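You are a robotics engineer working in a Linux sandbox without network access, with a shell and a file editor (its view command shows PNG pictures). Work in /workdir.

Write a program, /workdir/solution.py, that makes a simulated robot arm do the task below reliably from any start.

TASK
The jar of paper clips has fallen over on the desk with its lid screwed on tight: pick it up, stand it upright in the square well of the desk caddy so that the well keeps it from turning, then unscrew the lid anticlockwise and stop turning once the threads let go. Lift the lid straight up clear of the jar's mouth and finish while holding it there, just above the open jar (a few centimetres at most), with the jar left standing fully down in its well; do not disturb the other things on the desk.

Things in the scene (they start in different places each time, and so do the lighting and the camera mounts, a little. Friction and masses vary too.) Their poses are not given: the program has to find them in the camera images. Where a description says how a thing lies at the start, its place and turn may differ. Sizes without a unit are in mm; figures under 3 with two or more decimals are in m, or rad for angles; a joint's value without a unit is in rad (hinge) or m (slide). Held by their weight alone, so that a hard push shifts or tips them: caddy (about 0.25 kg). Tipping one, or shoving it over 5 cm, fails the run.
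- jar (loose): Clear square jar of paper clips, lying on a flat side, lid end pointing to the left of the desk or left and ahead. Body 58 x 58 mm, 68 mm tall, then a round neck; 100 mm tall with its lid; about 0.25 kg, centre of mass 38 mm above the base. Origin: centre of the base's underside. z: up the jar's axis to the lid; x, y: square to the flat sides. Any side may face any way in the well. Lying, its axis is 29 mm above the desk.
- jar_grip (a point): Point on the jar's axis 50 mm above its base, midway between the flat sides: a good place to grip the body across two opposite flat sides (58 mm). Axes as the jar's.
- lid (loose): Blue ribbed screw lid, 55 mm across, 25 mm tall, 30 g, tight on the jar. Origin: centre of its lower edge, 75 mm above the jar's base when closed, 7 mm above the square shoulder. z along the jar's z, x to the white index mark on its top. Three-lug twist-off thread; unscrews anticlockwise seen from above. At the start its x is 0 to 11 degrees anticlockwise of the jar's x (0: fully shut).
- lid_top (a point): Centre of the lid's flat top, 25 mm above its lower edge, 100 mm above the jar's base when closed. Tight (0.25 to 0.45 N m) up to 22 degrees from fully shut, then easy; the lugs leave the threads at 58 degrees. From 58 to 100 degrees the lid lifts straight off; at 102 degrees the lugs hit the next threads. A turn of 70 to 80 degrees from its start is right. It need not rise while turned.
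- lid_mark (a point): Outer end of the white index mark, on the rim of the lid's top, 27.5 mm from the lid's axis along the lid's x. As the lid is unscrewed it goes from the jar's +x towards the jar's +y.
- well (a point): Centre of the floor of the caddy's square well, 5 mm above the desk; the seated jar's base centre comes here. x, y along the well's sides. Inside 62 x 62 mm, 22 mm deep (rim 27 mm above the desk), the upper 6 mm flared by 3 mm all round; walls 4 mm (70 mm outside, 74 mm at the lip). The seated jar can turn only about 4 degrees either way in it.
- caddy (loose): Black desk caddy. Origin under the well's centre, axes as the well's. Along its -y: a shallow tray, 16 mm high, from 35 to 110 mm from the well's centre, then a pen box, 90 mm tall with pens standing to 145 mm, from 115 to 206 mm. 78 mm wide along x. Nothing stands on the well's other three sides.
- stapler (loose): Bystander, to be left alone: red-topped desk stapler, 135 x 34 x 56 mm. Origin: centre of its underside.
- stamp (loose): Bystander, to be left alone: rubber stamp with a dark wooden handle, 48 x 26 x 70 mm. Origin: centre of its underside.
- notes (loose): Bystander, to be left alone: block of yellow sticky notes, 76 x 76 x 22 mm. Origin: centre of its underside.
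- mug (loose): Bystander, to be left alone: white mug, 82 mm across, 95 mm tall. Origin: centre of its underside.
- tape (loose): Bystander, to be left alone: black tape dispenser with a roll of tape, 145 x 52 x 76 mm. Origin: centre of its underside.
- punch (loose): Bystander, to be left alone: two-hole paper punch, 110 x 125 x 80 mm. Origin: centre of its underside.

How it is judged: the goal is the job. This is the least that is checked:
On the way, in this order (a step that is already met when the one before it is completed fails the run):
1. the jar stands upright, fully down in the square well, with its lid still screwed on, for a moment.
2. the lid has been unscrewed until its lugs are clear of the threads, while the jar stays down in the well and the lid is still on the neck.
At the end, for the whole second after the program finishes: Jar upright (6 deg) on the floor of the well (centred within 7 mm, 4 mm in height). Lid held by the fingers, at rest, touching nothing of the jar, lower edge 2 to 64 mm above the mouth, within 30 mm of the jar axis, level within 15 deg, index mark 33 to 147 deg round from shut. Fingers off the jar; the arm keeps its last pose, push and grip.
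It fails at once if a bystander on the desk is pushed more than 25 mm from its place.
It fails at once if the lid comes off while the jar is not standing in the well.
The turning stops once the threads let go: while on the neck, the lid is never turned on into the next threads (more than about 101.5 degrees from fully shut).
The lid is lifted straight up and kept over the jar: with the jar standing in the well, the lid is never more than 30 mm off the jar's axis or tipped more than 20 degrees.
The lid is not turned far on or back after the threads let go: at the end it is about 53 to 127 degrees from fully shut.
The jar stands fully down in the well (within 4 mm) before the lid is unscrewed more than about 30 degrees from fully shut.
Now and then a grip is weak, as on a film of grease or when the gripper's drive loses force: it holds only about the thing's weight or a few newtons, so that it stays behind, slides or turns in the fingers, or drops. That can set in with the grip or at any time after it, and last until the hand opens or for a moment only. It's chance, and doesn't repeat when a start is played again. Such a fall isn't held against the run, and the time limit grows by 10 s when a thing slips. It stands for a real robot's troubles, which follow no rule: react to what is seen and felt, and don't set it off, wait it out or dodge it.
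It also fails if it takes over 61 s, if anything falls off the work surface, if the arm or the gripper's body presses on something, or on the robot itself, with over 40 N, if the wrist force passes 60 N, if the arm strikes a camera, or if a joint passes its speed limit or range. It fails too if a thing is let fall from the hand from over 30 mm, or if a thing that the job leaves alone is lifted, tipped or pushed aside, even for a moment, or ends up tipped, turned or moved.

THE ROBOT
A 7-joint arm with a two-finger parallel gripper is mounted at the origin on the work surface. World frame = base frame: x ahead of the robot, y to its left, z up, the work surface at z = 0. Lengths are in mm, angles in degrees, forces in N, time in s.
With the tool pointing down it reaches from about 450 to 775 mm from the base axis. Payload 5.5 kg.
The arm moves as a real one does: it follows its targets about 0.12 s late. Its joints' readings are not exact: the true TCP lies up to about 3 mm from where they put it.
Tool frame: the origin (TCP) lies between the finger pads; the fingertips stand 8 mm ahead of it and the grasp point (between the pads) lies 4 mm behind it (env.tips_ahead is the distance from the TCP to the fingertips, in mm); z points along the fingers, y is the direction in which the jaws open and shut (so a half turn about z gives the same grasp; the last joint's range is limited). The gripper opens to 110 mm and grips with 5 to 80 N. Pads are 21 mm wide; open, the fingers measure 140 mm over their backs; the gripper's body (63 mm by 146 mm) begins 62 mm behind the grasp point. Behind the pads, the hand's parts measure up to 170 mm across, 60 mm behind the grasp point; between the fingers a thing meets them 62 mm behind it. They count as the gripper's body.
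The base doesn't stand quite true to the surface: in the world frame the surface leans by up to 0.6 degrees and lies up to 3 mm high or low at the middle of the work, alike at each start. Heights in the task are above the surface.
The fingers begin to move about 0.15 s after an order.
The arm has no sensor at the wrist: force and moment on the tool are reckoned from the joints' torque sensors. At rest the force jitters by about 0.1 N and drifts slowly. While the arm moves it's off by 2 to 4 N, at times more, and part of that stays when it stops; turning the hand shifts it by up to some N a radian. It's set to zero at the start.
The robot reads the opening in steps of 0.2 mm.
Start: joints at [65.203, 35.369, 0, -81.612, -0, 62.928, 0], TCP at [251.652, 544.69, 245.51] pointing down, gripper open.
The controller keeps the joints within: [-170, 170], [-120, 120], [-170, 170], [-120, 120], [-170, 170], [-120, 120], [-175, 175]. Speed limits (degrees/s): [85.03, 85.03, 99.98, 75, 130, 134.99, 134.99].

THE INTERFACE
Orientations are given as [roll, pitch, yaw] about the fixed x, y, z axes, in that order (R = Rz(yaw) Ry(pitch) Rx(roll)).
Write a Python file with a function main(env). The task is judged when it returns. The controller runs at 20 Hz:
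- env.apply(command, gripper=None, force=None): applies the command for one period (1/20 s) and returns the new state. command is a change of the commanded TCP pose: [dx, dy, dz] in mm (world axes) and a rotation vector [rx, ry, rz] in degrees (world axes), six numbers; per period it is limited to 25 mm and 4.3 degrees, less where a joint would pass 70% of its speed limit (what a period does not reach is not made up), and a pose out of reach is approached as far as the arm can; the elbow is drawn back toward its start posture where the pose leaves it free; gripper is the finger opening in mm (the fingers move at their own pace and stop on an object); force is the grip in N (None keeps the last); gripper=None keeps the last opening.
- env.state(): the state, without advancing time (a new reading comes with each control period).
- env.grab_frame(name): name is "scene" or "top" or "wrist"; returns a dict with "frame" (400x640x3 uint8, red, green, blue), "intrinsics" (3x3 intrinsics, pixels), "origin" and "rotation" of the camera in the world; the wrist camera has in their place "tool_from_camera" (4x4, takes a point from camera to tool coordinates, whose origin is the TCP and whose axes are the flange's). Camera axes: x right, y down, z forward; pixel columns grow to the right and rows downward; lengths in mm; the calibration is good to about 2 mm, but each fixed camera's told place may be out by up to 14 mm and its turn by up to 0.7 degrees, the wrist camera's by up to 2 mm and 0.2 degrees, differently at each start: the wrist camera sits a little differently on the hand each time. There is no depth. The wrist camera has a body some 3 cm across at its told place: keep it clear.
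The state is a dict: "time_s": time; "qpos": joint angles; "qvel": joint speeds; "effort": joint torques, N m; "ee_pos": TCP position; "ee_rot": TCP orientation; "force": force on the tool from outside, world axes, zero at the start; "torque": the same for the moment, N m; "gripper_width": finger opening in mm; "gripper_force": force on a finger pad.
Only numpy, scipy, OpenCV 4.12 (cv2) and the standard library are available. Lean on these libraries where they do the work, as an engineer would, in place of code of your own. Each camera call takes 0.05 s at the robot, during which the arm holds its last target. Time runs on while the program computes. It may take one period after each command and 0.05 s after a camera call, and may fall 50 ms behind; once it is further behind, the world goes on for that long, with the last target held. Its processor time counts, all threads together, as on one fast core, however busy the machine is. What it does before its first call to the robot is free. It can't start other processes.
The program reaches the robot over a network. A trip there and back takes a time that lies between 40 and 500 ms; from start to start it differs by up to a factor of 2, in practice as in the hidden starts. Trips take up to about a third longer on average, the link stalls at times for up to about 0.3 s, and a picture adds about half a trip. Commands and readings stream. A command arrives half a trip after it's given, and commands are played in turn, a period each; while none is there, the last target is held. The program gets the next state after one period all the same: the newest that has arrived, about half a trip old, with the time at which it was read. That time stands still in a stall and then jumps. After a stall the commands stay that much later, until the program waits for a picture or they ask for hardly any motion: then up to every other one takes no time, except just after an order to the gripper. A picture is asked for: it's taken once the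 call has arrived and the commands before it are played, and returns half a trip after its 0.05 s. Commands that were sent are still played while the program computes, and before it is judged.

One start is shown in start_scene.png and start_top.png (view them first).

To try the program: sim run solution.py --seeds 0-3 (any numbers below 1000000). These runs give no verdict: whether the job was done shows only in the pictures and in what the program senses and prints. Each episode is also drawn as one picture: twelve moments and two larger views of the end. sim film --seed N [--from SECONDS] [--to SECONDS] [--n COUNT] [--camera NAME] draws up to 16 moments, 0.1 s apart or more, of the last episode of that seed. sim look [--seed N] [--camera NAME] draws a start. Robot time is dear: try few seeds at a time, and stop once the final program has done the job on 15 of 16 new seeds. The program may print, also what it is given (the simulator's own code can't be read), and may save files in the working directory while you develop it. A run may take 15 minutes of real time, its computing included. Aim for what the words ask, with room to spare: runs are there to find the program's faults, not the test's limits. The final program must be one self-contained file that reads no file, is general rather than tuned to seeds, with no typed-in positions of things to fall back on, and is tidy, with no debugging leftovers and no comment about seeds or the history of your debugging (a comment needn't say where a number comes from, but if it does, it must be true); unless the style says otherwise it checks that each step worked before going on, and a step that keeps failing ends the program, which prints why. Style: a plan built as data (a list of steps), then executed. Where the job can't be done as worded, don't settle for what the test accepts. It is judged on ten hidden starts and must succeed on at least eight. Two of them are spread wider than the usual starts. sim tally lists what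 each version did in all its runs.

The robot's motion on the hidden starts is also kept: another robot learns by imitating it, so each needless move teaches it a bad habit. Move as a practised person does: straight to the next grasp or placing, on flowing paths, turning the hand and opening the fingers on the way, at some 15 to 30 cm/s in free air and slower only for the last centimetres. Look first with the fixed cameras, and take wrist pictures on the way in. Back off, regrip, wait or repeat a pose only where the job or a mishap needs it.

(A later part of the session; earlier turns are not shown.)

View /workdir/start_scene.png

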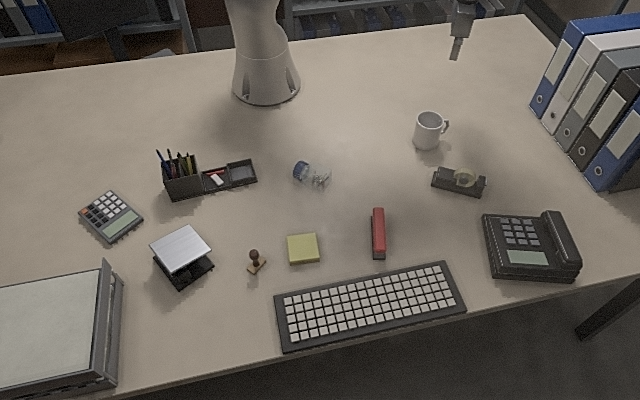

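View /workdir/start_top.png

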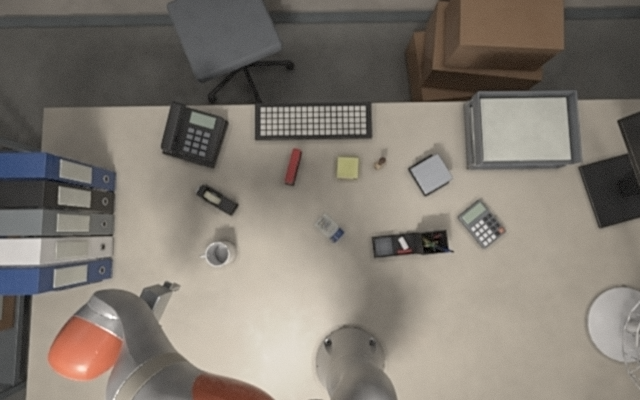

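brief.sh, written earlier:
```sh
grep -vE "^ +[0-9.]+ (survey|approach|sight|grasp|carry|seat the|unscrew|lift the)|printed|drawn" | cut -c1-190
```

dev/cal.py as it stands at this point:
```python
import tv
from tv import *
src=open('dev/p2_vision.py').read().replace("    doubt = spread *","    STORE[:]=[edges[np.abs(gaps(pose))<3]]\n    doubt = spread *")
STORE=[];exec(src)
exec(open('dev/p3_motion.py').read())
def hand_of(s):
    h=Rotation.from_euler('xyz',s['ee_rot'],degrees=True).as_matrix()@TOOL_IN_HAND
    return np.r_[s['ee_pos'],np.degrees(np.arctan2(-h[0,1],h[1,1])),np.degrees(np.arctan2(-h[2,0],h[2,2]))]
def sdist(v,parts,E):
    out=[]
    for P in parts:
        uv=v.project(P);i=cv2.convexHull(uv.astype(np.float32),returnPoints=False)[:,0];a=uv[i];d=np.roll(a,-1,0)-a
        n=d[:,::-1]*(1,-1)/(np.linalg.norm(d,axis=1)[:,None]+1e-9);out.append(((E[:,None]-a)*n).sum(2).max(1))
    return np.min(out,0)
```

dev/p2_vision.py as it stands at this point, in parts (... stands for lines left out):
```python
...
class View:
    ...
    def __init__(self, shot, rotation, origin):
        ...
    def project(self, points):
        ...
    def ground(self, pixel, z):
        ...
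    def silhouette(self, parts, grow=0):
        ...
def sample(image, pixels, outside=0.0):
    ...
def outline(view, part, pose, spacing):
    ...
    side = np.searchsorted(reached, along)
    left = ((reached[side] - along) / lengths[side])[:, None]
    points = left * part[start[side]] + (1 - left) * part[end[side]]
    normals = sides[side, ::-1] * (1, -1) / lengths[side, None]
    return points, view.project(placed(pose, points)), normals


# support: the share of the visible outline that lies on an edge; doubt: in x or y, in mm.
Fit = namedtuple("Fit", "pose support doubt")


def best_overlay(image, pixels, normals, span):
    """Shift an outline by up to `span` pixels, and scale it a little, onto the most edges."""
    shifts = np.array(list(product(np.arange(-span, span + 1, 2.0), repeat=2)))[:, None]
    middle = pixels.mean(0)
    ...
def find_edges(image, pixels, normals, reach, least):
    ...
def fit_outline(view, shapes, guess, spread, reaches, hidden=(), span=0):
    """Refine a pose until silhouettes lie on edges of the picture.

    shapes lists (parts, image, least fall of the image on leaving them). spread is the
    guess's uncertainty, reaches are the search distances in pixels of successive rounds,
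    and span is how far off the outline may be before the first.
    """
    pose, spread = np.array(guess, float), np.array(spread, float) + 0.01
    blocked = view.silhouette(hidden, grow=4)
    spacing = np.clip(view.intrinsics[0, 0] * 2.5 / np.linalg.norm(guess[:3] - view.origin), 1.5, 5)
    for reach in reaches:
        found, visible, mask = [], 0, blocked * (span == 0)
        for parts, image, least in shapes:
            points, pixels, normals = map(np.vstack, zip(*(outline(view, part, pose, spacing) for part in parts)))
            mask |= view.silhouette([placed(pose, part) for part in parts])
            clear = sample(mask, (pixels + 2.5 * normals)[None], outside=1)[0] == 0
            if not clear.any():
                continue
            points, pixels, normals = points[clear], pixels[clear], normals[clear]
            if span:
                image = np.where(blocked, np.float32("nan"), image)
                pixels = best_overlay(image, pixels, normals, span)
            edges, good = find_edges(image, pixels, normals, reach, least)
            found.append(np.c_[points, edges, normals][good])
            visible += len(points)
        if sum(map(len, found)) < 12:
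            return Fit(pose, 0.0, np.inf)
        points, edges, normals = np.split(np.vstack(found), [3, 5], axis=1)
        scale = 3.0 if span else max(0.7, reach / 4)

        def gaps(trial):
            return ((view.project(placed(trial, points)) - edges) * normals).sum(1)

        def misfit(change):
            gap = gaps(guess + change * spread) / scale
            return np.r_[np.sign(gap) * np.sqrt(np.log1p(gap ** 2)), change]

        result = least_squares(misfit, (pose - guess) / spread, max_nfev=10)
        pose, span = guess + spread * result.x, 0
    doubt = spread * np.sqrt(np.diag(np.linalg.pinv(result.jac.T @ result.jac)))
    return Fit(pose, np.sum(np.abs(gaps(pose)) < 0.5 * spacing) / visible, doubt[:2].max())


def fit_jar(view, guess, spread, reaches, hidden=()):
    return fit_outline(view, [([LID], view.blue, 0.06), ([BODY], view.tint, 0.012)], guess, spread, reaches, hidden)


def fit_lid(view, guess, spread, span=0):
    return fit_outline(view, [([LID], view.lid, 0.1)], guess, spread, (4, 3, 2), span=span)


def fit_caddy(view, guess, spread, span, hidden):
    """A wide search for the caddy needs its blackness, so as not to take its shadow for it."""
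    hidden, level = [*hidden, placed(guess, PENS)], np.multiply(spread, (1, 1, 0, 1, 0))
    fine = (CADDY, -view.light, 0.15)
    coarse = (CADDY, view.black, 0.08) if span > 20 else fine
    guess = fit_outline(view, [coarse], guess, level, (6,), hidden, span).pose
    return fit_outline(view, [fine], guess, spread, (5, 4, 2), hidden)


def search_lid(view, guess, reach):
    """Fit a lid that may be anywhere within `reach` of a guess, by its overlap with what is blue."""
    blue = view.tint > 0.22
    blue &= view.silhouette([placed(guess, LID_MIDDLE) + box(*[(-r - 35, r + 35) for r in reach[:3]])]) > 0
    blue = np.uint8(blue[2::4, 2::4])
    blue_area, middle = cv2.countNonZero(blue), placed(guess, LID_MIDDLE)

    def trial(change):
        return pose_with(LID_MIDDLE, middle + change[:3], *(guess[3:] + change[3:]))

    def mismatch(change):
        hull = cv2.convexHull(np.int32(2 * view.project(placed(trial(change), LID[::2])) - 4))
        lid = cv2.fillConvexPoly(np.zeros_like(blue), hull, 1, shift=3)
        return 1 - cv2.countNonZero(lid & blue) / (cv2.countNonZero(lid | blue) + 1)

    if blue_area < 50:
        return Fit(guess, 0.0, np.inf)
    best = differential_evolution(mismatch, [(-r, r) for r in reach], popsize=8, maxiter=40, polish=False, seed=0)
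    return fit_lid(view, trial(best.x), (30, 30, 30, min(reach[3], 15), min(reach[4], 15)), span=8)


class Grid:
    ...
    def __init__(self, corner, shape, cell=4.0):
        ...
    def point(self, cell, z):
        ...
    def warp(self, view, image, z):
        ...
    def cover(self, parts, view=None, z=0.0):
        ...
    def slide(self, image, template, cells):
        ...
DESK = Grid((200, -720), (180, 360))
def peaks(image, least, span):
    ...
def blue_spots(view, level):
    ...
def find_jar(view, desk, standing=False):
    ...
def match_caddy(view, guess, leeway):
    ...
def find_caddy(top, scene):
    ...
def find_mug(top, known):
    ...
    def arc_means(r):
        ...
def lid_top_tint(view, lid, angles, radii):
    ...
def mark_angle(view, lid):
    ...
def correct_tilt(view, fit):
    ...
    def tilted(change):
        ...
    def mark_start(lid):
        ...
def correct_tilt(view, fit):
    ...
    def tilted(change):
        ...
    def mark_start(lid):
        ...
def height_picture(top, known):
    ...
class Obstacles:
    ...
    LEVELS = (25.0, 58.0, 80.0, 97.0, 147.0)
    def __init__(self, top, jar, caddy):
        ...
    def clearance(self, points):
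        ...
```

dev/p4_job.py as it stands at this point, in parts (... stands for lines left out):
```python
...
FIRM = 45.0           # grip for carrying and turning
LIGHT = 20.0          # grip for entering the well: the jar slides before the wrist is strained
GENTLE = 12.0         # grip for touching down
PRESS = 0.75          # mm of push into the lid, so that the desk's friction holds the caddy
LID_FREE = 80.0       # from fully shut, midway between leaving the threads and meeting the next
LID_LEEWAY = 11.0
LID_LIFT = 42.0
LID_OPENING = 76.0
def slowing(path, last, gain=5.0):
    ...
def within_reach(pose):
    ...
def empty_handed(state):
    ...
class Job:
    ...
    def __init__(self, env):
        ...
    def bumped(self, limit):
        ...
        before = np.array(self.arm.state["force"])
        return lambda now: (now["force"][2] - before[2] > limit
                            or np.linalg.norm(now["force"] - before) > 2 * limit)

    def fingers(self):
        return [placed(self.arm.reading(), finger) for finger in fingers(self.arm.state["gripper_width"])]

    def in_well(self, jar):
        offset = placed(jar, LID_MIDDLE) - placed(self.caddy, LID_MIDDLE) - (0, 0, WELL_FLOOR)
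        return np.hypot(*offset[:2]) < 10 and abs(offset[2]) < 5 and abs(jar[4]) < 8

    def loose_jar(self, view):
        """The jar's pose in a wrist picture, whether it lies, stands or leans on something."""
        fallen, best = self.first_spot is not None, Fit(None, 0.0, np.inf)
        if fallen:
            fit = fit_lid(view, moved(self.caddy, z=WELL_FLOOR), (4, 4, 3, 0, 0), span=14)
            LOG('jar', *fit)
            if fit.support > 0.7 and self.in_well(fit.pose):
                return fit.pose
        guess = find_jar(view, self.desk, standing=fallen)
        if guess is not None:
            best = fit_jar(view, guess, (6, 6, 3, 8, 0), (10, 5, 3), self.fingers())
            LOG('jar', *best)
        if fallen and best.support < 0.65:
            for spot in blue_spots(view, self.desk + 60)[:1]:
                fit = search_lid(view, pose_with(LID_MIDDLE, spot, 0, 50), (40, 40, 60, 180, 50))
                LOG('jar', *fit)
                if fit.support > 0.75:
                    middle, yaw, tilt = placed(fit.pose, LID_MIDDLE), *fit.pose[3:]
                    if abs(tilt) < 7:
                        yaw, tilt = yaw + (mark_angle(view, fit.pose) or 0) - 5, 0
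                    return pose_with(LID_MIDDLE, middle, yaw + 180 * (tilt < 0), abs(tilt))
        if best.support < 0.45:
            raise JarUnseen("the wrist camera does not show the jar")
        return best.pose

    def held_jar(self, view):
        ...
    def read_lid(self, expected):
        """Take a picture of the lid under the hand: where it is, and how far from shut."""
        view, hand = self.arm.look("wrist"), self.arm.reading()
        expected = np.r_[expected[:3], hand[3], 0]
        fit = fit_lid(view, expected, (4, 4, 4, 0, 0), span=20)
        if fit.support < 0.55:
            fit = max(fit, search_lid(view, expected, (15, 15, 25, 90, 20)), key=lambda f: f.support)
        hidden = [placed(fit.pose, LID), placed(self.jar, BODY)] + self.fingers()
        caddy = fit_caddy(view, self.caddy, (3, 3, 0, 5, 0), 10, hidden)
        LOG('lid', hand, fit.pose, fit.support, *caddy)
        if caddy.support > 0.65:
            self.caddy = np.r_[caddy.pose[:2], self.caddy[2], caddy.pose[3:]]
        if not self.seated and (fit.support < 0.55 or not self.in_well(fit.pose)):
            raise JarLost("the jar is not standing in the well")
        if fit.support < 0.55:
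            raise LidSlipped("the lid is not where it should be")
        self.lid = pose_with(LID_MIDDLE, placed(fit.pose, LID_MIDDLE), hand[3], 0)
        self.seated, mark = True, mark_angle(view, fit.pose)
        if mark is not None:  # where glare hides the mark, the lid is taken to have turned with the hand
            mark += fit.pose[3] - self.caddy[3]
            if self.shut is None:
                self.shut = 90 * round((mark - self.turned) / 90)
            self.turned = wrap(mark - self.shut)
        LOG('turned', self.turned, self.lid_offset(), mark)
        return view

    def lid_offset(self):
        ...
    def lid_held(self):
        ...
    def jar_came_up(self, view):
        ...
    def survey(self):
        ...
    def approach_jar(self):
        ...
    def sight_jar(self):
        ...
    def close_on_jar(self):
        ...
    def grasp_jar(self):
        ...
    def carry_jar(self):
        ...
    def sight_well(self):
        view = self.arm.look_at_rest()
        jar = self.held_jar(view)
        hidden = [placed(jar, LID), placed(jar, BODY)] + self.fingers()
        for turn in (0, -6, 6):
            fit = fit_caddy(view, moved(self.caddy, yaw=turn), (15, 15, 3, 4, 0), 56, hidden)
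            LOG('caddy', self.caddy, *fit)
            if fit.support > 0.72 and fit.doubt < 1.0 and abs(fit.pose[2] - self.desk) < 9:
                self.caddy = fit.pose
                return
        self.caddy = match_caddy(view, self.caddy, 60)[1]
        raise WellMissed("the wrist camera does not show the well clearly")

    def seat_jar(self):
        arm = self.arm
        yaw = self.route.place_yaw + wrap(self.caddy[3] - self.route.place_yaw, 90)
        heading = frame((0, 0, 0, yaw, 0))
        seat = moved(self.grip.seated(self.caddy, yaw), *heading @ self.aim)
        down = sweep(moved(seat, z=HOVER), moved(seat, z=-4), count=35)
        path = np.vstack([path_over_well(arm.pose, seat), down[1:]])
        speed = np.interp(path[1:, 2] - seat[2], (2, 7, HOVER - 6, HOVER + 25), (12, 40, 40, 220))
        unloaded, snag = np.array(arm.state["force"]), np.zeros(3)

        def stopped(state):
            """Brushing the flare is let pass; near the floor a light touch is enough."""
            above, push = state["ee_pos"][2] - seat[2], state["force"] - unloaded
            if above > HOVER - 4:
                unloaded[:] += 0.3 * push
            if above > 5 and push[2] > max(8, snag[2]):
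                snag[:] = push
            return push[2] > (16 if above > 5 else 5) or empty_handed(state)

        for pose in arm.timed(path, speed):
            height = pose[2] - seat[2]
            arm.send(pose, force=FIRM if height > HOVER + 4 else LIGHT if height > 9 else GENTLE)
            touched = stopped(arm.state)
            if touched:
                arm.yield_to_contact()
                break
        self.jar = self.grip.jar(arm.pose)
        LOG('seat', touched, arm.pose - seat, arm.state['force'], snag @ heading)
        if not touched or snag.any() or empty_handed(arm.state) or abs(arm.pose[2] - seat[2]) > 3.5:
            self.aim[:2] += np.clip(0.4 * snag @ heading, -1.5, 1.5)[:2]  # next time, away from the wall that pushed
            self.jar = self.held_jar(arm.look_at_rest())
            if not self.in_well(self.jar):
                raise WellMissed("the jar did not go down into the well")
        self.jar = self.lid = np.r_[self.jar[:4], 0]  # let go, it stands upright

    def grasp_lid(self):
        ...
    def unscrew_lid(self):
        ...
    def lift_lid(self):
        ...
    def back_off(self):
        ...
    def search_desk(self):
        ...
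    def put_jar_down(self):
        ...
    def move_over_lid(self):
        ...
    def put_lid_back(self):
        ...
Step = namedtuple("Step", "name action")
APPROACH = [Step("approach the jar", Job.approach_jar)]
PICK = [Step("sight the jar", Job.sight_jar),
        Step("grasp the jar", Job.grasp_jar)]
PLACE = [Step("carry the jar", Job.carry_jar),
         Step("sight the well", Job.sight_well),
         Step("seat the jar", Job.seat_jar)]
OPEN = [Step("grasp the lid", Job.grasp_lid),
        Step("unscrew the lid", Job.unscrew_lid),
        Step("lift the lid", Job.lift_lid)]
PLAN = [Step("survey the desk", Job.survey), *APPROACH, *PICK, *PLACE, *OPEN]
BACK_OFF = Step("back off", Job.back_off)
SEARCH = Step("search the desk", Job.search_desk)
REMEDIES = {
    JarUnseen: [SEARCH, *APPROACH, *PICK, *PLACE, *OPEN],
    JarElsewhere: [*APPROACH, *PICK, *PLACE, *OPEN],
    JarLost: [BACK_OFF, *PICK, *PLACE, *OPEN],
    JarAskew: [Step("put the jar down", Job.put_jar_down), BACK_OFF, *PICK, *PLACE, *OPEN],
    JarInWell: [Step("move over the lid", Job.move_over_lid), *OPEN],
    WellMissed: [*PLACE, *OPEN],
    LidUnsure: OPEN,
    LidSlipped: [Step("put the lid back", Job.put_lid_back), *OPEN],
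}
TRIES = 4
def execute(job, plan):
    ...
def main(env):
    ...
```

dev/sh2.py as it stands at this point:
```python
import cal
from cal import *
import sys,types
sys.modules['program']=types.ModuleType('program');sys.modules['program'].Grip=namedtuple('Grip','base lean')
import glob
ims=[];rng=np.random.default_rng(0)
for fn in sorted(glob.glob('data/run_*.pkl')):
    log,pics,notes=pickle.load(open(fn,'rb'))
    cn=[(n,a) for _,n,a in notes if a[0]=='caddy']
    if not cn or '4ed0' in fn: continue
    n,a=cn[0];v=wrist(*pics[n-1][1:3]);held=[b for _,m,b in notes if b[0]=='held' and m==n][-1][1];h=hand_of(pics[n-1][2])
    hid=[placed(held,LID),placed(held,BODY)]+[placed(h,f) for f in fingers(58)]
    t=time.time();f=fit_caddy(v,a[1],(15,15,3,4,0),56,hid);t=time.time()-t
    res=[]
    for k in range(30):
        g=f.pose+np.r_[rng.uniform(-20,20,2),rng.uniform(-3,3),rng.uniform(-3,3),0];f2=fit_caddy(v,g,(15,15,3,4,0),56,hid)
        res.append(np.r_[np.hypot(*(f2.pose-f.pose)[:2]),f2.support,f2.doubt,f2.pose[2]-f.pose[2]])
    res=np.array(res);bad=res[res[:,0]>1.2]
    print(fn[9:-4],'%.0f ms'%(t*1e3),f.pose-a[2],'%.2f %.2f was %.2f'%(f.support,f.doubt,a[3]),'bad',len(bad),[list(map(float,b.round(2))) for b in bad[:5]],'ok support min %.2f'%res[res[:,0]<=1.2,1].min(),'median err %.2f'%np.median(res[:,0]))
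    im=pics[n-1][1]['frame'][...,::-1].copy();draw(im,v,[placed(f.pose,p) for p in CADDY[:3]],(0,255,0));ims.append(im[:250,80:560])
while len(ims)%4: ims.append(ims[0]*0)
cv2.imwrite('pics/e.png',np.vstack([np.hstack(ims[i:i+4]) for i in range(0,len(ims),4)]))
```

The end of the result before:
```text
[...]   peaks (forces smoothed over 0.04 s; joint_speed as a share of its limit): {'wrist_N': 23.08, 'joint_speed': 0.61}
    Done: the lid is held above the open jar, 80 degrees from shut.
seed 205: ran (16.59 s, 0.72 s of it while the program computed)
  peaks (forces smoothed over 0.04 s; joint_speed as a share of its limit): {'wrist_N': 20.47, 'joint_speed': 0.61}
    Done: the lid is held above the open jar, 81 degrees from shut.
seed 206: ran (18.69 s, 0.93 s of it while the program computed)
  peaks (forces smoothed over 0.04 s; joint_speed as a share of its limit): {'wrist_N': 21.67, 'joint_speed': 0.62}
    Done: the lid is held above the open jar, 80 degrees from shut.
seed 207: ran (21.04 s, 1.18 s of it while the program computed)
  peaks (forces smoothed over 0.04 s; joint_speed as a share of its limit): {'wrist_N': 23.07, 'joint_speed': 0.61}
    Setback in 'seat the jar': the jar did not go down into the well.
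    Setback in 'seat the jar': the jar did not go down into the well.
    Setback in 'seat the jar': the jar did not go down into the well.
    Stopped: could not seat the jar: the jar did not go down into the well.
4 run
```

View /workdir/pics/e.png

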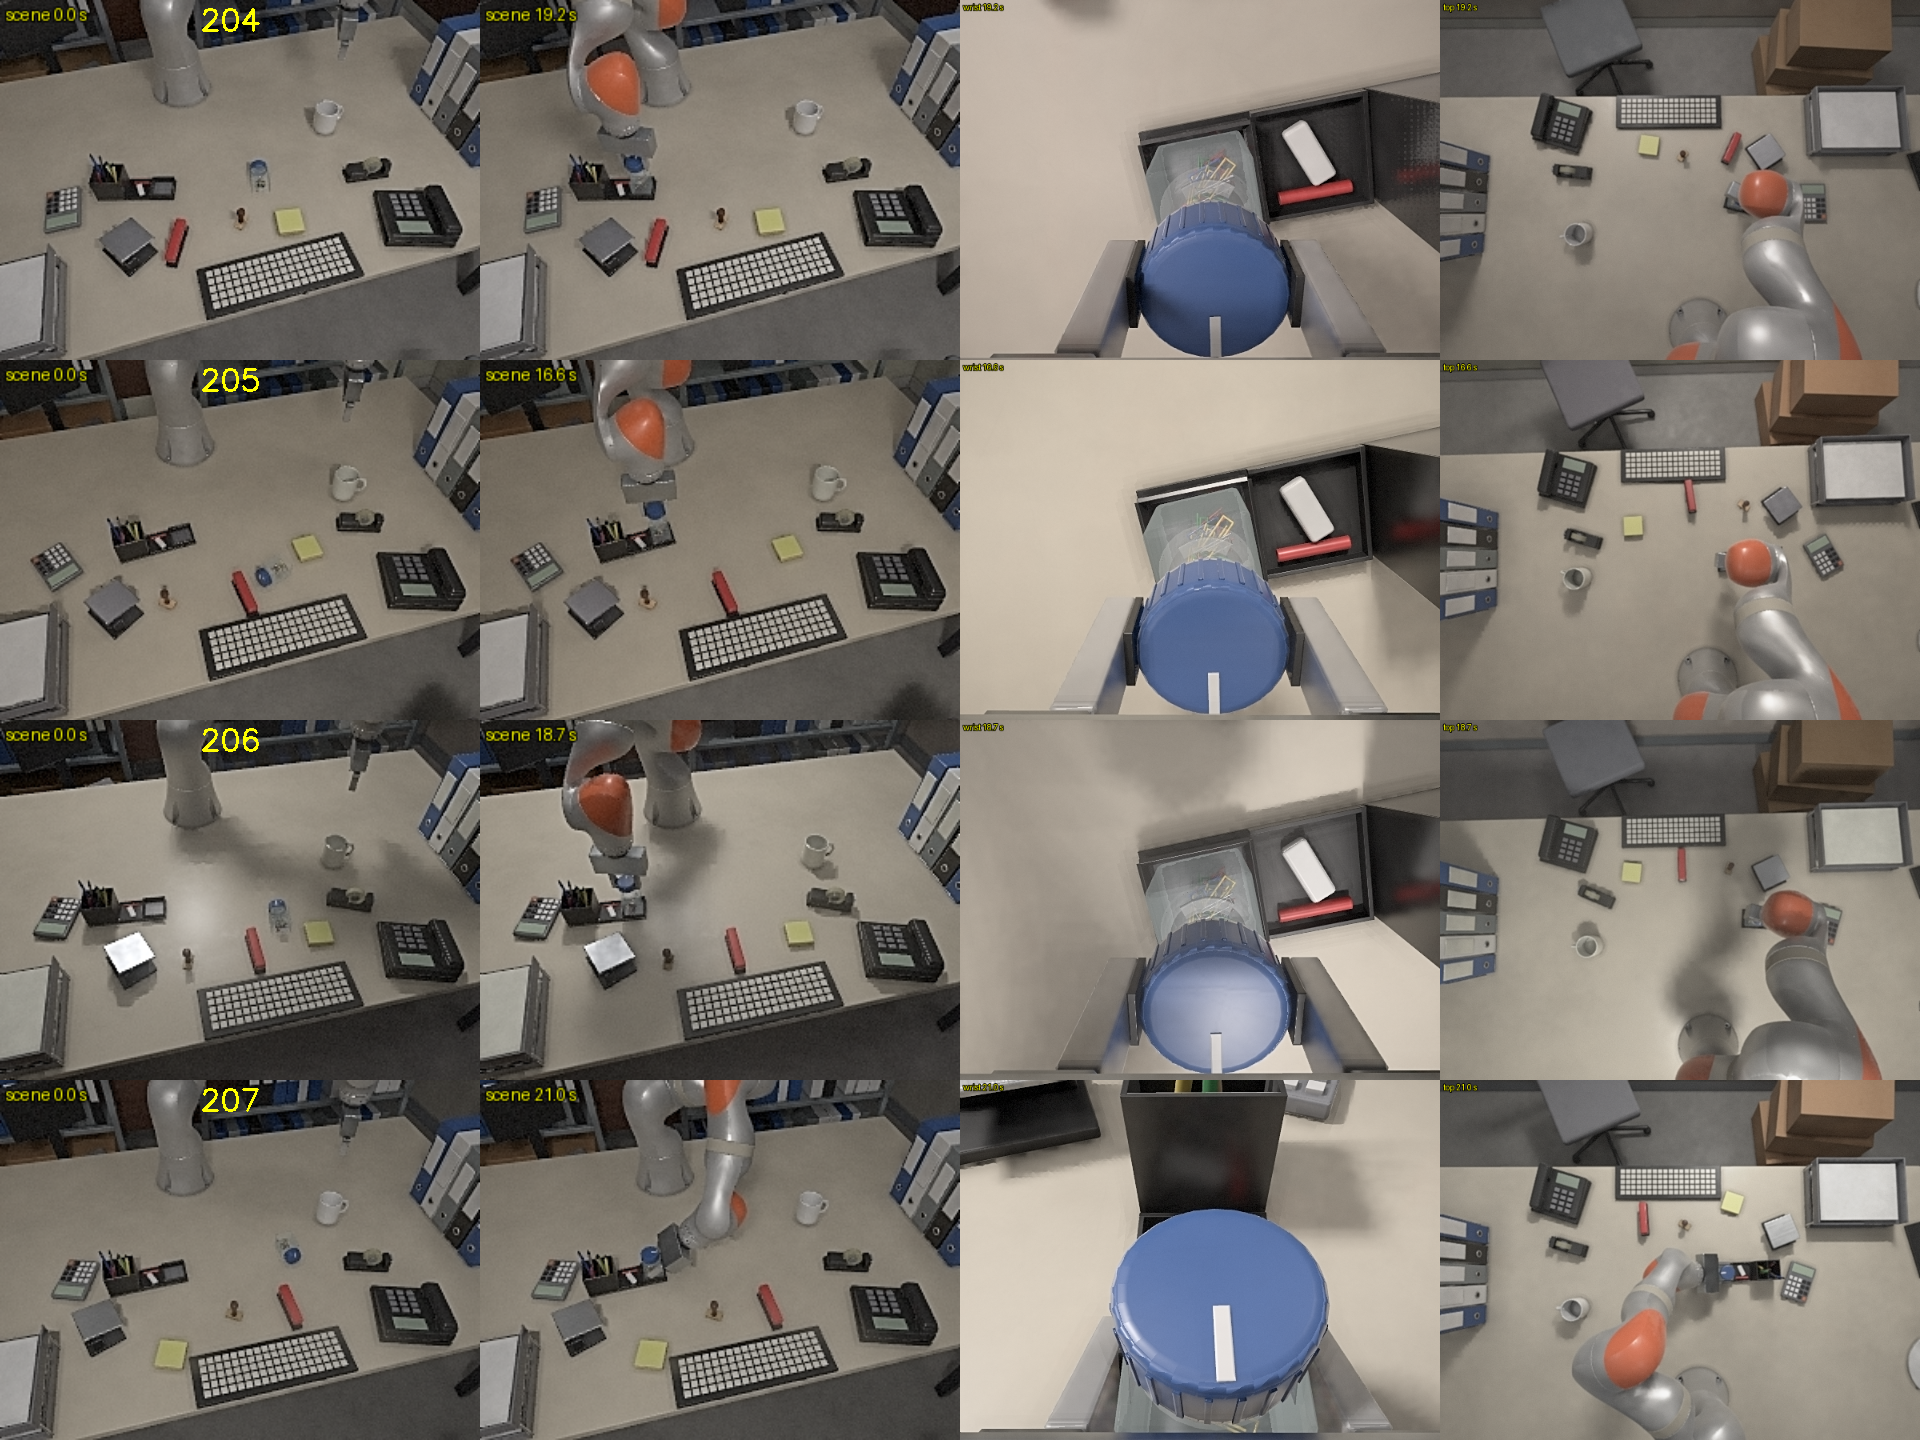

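```bash
cd /workdir; sim film --seed 207 --from 6 --to 21 --n 16 --camera wrist; cp $(ls -t pics/*207* | head -1) pics/f.png; sim run dev/trial.py --seeds 207 | sh dev/brief.sh
```

View /workdir/pics/f.png

```text
picture: /workdir/pics/part_1_207.png
seed 207: ran (21.12 s, 1.24 s of it while the program computed)
  peaks (forces smoothed over 0.04 s; joint_speed as a share of its limit): {'wrist_N': 23.08, 'joint_speed': 0.61}
     0.22 route [ 50.    1.1   0.  -86.8 130. ] {'cost': 6.8, 'T': 6.5, 'room': 11.9, 'gap': 19.7, 'n': 54.0, 'm': 30.0}
     2.55 jar [452.  283.1  28.4   4.2  90. ] 0.85 0.11
     2.55 route [ 55.    4.2   0.  -86.8 130. ] {'cost': 5.6, 'T': 5.2, 'room': 14.6, 'gap': 19.3, 'n': 54.0, 'm': 26.0}
     6.77 held [495.8  68.2  72.2 -86.8  30.3] 0.99 0.03 [1.  2.5 0.3 0.  0. ] [-0.1  1.4  1.   0.   1.2] 0.99
     6.77 tilt [1.  2.5 0.3 0.  0. ] 0.99
     6.77 caddy [503.8 -97.   -0.6   3.2   0. ] [ 505.3 -108.3   -4.3    1.6   -0. ] 0.9 0.16
     8.76 seat True [-0.1 -0.1  7.3 -0.  -0. ] [-6. 10. 21.] [-6.6 -3.8 21.8]
     9.05 DROPPED [ 0.1  0.1 -0.9  0.   0. ]
     9.05 held [ 504.8 -109.    10.6  -88.5   -0. ] 0.97 0.06 [-0.6  0.5  3.6 -0.   0. ] [-0.1  3.   0.3 -0.   2.1] 0.97
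     9.05 tilt [-0.6  0.5  3.6 -0.   0. ] 0.97
    Setback in 'seat the jar': the jar did not go down into the well.
    10.47 DROPPED [-0.1 -0.2  1.  -0.  -0. ]
    10.47 held [496.7  55.   73.2 -86.8  30.2] 0.99 0.03 [ 0.1 -0.3  0.3 -0.   0. ] [-0.1  0.9  0.6 -0.   0.8] 0.99
    10.47 tilt [ 0.1 -0.3  0.3 -0.   0. ] 0.99
    10.47 caddy [ 505.3 -108.3   -4.3    1.6   -0. ] [ 505.8 -109.9   -4.5    1.4   -0. ] 0.91 0.13
    12.33 seat True [0.  0.1 7.9 0.  0. ] [-6.   9.1 19.7] [-8.3 -1.2 26.5]
    12.56 held [ 504.4 -108.8   10.   -88.6    0. ] 0.96 0.05 [-0.   0.5  2.  -0.   0. ] [-0.1  2.9  0.3 -0.   2.1] 0.96
    12.56 tilt [-0.   0.5  2.  -0.   0. ] 0.96
    Setback in 'seat the jar': the jar did not go down into the well.
    13.96 held [497.3  52.5  74.8 -86.8  30.2] 0.98 0.03 [ 0.1 -0.3  0.3 -0.   0. ] [-0.   0.7  0.5 -0.   0.6] 0.99
    13.96 tilt [ 0.1 -0.3  0.3 -0.   0. ] 0.98
    13.96 caddy [ 505.8 -109.9   -4.5    1.4   -0. ] [ 505.3 -109.9   -4.5    1.4   -0. ] 0.92 0.13
    15.82 seat True [ 0.1  0.1  7.8 -0.  -0. ] [-5.8  8.2 20.2] [-6.7 -0.2 26.2]
    16.05 held [ 503.4 -107.4   10.2  -88.6    0. ] 0.96 0.05 [-0.1  0.4  2.3 -0.   0. ] [-0.   3.2  0.4 -0.   2.2] 0.94
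    16.05 tilt [-0.1  0.4  2.3 -0.   0. ] 0.96
    Setback in 'seat the jar': the jar did not go down into the well.
    17.69 held [497.   51.5  77.4 -86.8  30.2] 0.97 0.03 [ 0.1 -0.3  0.4 -0.   0. ] [-0.   0.6  0.4 -0.   0.5] 0.97
    17.69 tilt [ 0.1 -0.3  0.4 -0.   0. ] 0.97
    17.69 caddy [ 505.3 -109.9   -4.5    1.4   -0. ] [ 504.2 -110.6   -4.3    1.8   -0. ] 0.96 0.13
    19.54 seat True [ 0.1 -0.1  7.6 -0.  -0. ] [-6.   7.2 19.8] [-5.2 -1.5 25.4]
    19.73 DROPPED [ 0.1  0.2 -0.7  0.   0. ]
    19.73 held [ 502.2 -106.8    9.7  -88.2   -0. ] 0.95 0.05 [-0.   0.5  2.2 -0.   0. ] [-0.1  3.2  0.3 -0.   2.3] 0.94
    19.73 tilt [-0.   0.5  2.2 -0.   0. ] 0.95
    Stopped: could not seat the jar: the jar did not go down into the well.
    TAG 11be
1 run
```

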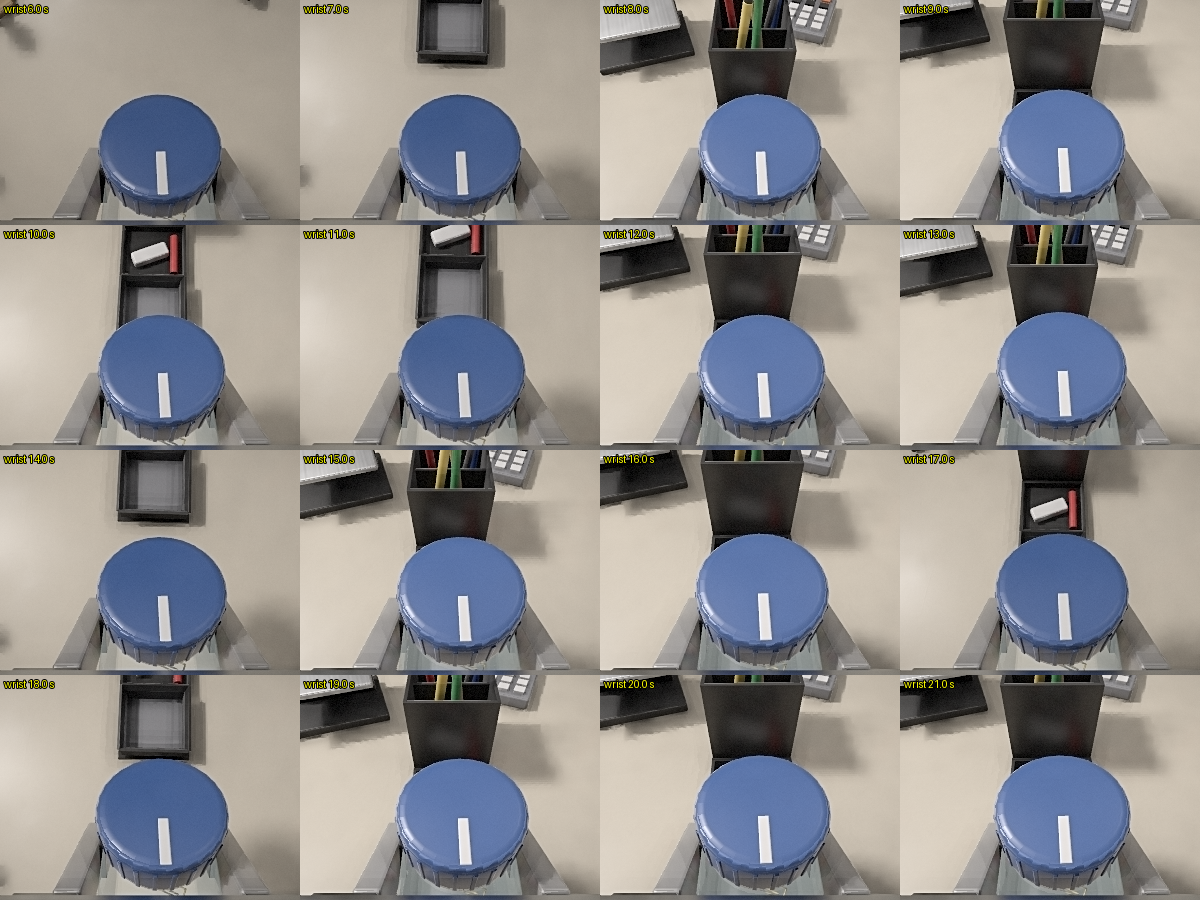

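```bash
cd /workdir; cat > dev/z.py <<'E'
import cal
from cal import *
import sys,types,glob
sys.modules['program']=types.ModuleType('program');sys.modules['program'].Grip=namedtuple('Grip','base lean')
ims=[]
for tag in ('11be','348e'):
    log,pics,notes=pickle.load(open(f'data/run_{tag}.pkl','rb'))
    n,a=[(n,a) for _,n,a in notes if a[0]=='caddy'][0];v=wrist(*pics[n-1][1:3]);held=[b for _,m,b in notes if b[0]=='held' and m==n][-1][1];h=hand_of(pics[n-1][2])
    hid=[placed(held,LID),placed(held,BODY)]+[placed(h,f) for f in fingers(58)]
    row=[]
    for z in (-4,-1,2,5,8):
        g=a[1].copy();g[2]=z;f=fit_caddy(v,g,(15,15,3,4,0),56,hid);print(tag,z,*f)
        if z in(-1,5):
            k=5;im=cv2.resize(pics[n-1][1]['frame'][...,::-1],None,fx=k,fy=k,interpolation=cv2.INTER_CUBIC);draw(im,v,[placed(f.pose,p) for p in CADDY[:3]],(0,255,0),k)
            for e in STORE[0]: cv2.circle(im,tuple(((e+.5)*k).astype(int)),2,(0,0,255),-1)
            row.append(im[:150*k,230*k:420*k])
    ims.append(np.hstack(row))
cv2.imwrite('pics/e.png',np.vstack(ims))
E
python3 dev/z.py
```

View /workdir/pics/e.png

```text
11be -4 [ 505.3 -108.3   -4.4    1.6   -0. ] 0.8910891089108911 0.15846981096515228
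11be -1 [ 505.3 -108.3   -4.3    1.5   -0. ] 0.9278350515463918 0.15800088960938194
11be 2 [ 505.3 -108.3   -4.3    1.5   -0. ] 0.9270833333333334 0.1589682972845486
11be 5 [ 505.3 -108.2   -4.2    1.6   -0. ] 0.8969072164948454 0.16115459224536074
11be 8 [ 506.5 -105.6    3.7    1.7    0. ] 0.9893617021276596 0.14987471207881056
348e -4 [436.7 -56.5   4.3 -15.3  -0. ] 0.9915966386554622 0.11479733436572577
348e -1 [436.7 -56.5   4.3 -15.4  -0. ] 0.9829059829059829 0.1154535709285966
348e 2 [436.7 -56.4   4.4 -15.3  -0. ] 0.9827586206896551 0.11668237671088547
348e 5 [436.7 -56.5   4.4 -15.3  -0. ] 0.9913793103448276 0.11671643780000758
348e 8 [436.7 -56.4   4.4 -15.4  -0. ] 0.9821428571428571 0.11804545238217233
```

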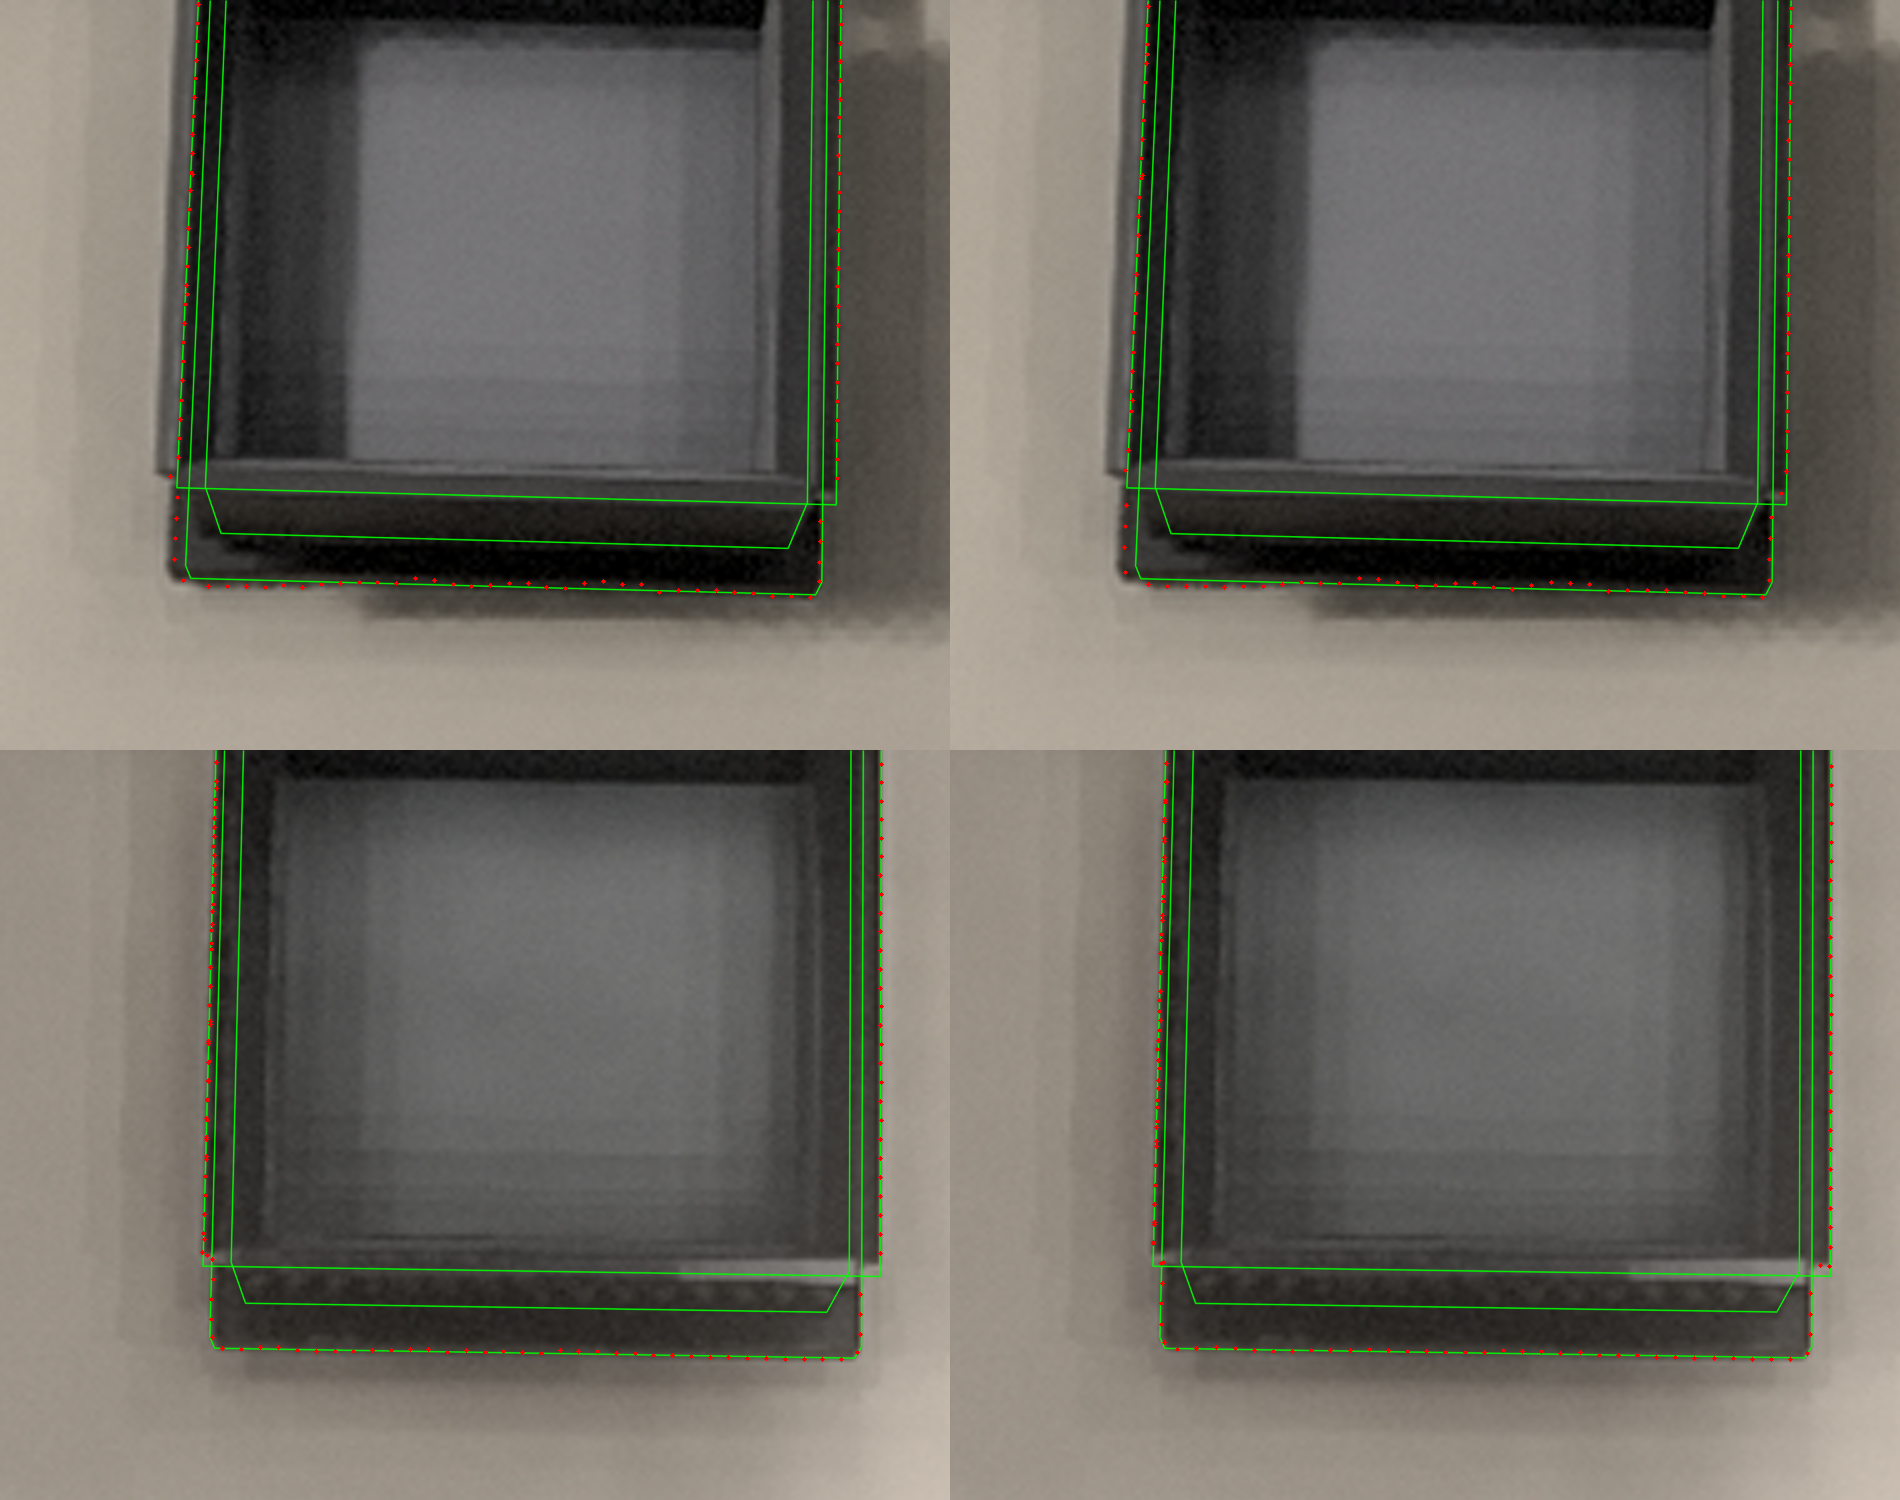

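```bash
cd /workdir; python3 - <<'E'
def rep(a,b):
    global s
    assert a in s,a
    s=s.replace(a,b)
s=open('dev/p2_vision.py').read()
rep('''# support: the share of the visible outline that lies on an edge; doubt: in x or y, in mm.
Fit = namedtuple("Fit", "pose support doubt")''','''# support: the share of the visible outline that lies near an edge; closeness: the same, counting
# only what lies right on one; doubt: in x or y, in mm.
Fit = namedtuple("Fit", "pose support closeness doubt", defaults=(0.0, 0.0, np.inf))''')
s=s.replace("Fit(pose, 0.0, np.inf)","Fit(pose)").replace("Fit(guess, 0.0, np.inf)","Fit(guess)")
rep("    return Fit(pose, np.sum(np.abs(gaps(pose)) < 0.5 * spacing) / visible, doubt[:2].max())",
"""    gap = np.abs(gaps(pose))
    return Fit(pose, np.sum(gap < 0.5 * spacing) / visible, np.sum(np.exp(-gap ** 2)) / visible, doubt[:2].max())""")
a=s.index("def fit_caddy");b=s.index("def search_lid")
s=s[:a]+'''def fit_caddy(view, guess, spread, hidden, reaches=(5, 4, 2), span=0):
    hidden = [*hidden, placed(guess, PENS)]
    return fit_outline(view, [(CADDY, -view.light, 0.15)], guess, spread, reaches, hidden, span)


def search_caddy(view, guess, hidden):
    """Find the caddy by its blackness, which its shadow lacks, then fit it from several distances.

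    Light on the well's lip and shadow beside it make false edges a few pixels from the true ones.
    """
    rough = fit_outline(view, [(CADDY, view.black, 0.08)], guess, (15, 15, 0, 4, 0), (6,),
                        [*hidden, placed(guess, PENS)], span=56).pose
    pixel = view.project(rough[:3])
    starts = [np.r_[view.ground(pixel, rough[2] + rise), rough[3:]] for rise in (-4, 1, 6, 11)]
    return max((fit_caddy(view, start, (15, 15, 3, 4, 0), hidden) for start in starts), key=lambda fit: fit.closeness)


'''+s[b:]
open('dev/p2_vision.py','w').write(s)
s=open('dev/p4_job.py').read()
rep("Fit(None, 0.0, np.inf)","Fit(None)")
rep("fit_caddy(view, self.caddy, (3, 3, 0, 5, 0), 10, hidden)","fit_caddy(view, self.caddy, (3, 3, 0, 5, 0), hidden, (6, 4, 2), span=10)")
rep("fit_caddy(view, moved(self.caddy, yaw=turn), (15, 15, 3, 4, 0), 56, hidden)","search_caddy(view, moved(self.caddy, yaw=turn), hidden)")
rep("""    def in_well(self, jar):
""","""    def in_well(self, jar):
        \"\"\"Caught on the well's flare or rim, a jar would stand at least 16 mm higher, or lean.\"\"\"
""")
rep("abs(offset[2]) < 5 and abs(jar[4]) < 8","abs(offset[2]) < 10 and abs(jar[4]) < 8")
rep("down = sweep(moved(seat, z=HOVER), moved(seat, z=-4), count=35)","down = sweep(moved(seat, z=HOVER), moved(seat, z=-7), count=38)")
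rep("""  # let go, it stands upright
""","""  # let go, it stands upright
        self.caddy[2] = self.jar[2] - WELL_FLOOR
""")
open('dev/p4_job.py','w').write(s)
E
cat > dev/sh2.py <<'E'
import cal
from cal import *
import sys,types
sys.modules['program']=types.ModuleType('program');sys.modules['program'].Grip=namedtuple('Grip','base lean')
import glob
rng=np.random.default_rng(0)
for fn in sorted(glob.glob('data/run_*.pkl')):
    log,pics,notes=pickle.load(open(fn,'rb'))
    cn=[(n,a) for _,n,a in notes if a[0]=='caddy']
    if not cn or '4ed0' in fn: continue
    for n,a in cn[:4 if '11be' in fn else 1]:
        v=wrist(*pics[n-1][1:3]);held=[b for _,m,b in notes if b[0]=='held' and m==n][-1][1];h=hand_of(pics[n-1][2])
        hid=[placed(held,LID),placed(held,BODY)]+[placed(h,f) for f in fingers(58)]
        t=time.time();f=search_caddy(v,a[1],hid);t=time.time()-t
        res=[]
        for k in range(14):
            g=f.pose+np.r_[rng.uniform(-15,15,2),rng.uniform(-6,3),rng.uniform(-3,3),0];f2=search_caddy(v,g,hid)
            res.append(np.r_[np.hypot(*(f2.pose-f.pose)[:2]),f2.support,f2.closeness,f2.pose[2]-f.pose[2]])
        res=np.array(res);bad=res[res[:,0]>.8]
        print('%-6s'%fn[9:-4],'%.0f ms'%(t*1e3),'z %.1f'%f.pose[2],f.pose-a[2],'%.2f %.2f'%(f.support,f.closeness),'bad',len(bad),[list(map(float,b.round(2))) for b in bad[:3]])
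E
python3 dev/sh2.py
```

```text
11be   127 ms z 3.7 [1.2 2.7 8.1 0.1 0. ] 0.99 0.84 bad 1 [[2.92, 0.93, 0.79, -7.99]]
11be   85 ms z -4.5 [-0.   0.   0.1  0.   0. ] 0.95 0.86 bad 0 []
11be   84 ms z -4.6 [-0.   0.  -0.1  0.  -0. ] 0.92 0.83 bad 0 []
11be   88 ms z -4.3 [-0. -0.  0.  0.  0.] 0.97 0.77 bad 0 []
1568f  98 ms z 3.6 [ 0.  0.  0. -0. -0.] 0.84 0.75 bad 0 []
1759f  99 ms z 4.6 [ 0. -0.  0.  0. -0.] 0.98 0.76 bad 0 []
1d63   187 ms z 1.9 [-0.  0.  0.  0. -0.] 0.84 0.70 bad 0 []
2a81   79 ms z 2.6 [-0. -0. -0. -0. -0.] 0.96 0.91 bad 0 []
2b19   79 ms z 3.0 [-0.   0.   0.1  0.  -0. ] 0.98 0.91 bad 0 []
348e   97 ms z 4.3 [ 0.  0.  0. -0. -0.] 0.99 0.80 bad 0 []
403c   101 ms z 3.1 [-0.  -0.  -0.1  0.  -0. ] 0.99 0.75 bad 0 []
5354   87 ms z 3.0 [ 0.   0.   0.1  0.  -0. ] 0.98 0.81 bad 0 []
548a   150 ms z 0.2 [ 0. -0. -0. -0. -0.] 0.94 0.88 bad 0 []
56b2   85 ms z 3.0 [-0.   0.   0.1 -0.1  0. ] 0.97 0.89 bad 0 []
6440f  98 ms z 2.5 [-0.  0. -0. -0.  0.] 0.98 0.72 bad 0 []
7336f  93 ms z 2.1 [ 0.   0.1  0.2  0.  -0. ] 0.99 0.81 bad 0 []
741d   86 ms z 3.8 [ 0.   0.1  0.1 -0.   0. ] 1.00 0.87 bad 0 []
77bbf  90 ms z 3.5 [-0. -0. -0. -0.  0.] 0.95 0.86 bad 0 []
815d   79 ms z 2.4 [-0.  0.  0.  0. -0.] 1.00 0.95 bad 0 []
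8cd6   85 ms z 4.4 [ 0.  0.  0. -0. -0.] 0.98 0.96 bad 0 []
8cd6f  82 ms z 4.1 [ 0.   0.   0.1  0.  -0. ] 0.98 0.95 bad 0 []
9a69f  99 ms z 4.0 [ 0.   0.   0.1  0.  -0. ] 0.99 0.82 bad 0 []
dc38f  88 ms z 3.8 [-0. -0. -0. -0. -0.] 0.97 0.93 bad 0 []
```

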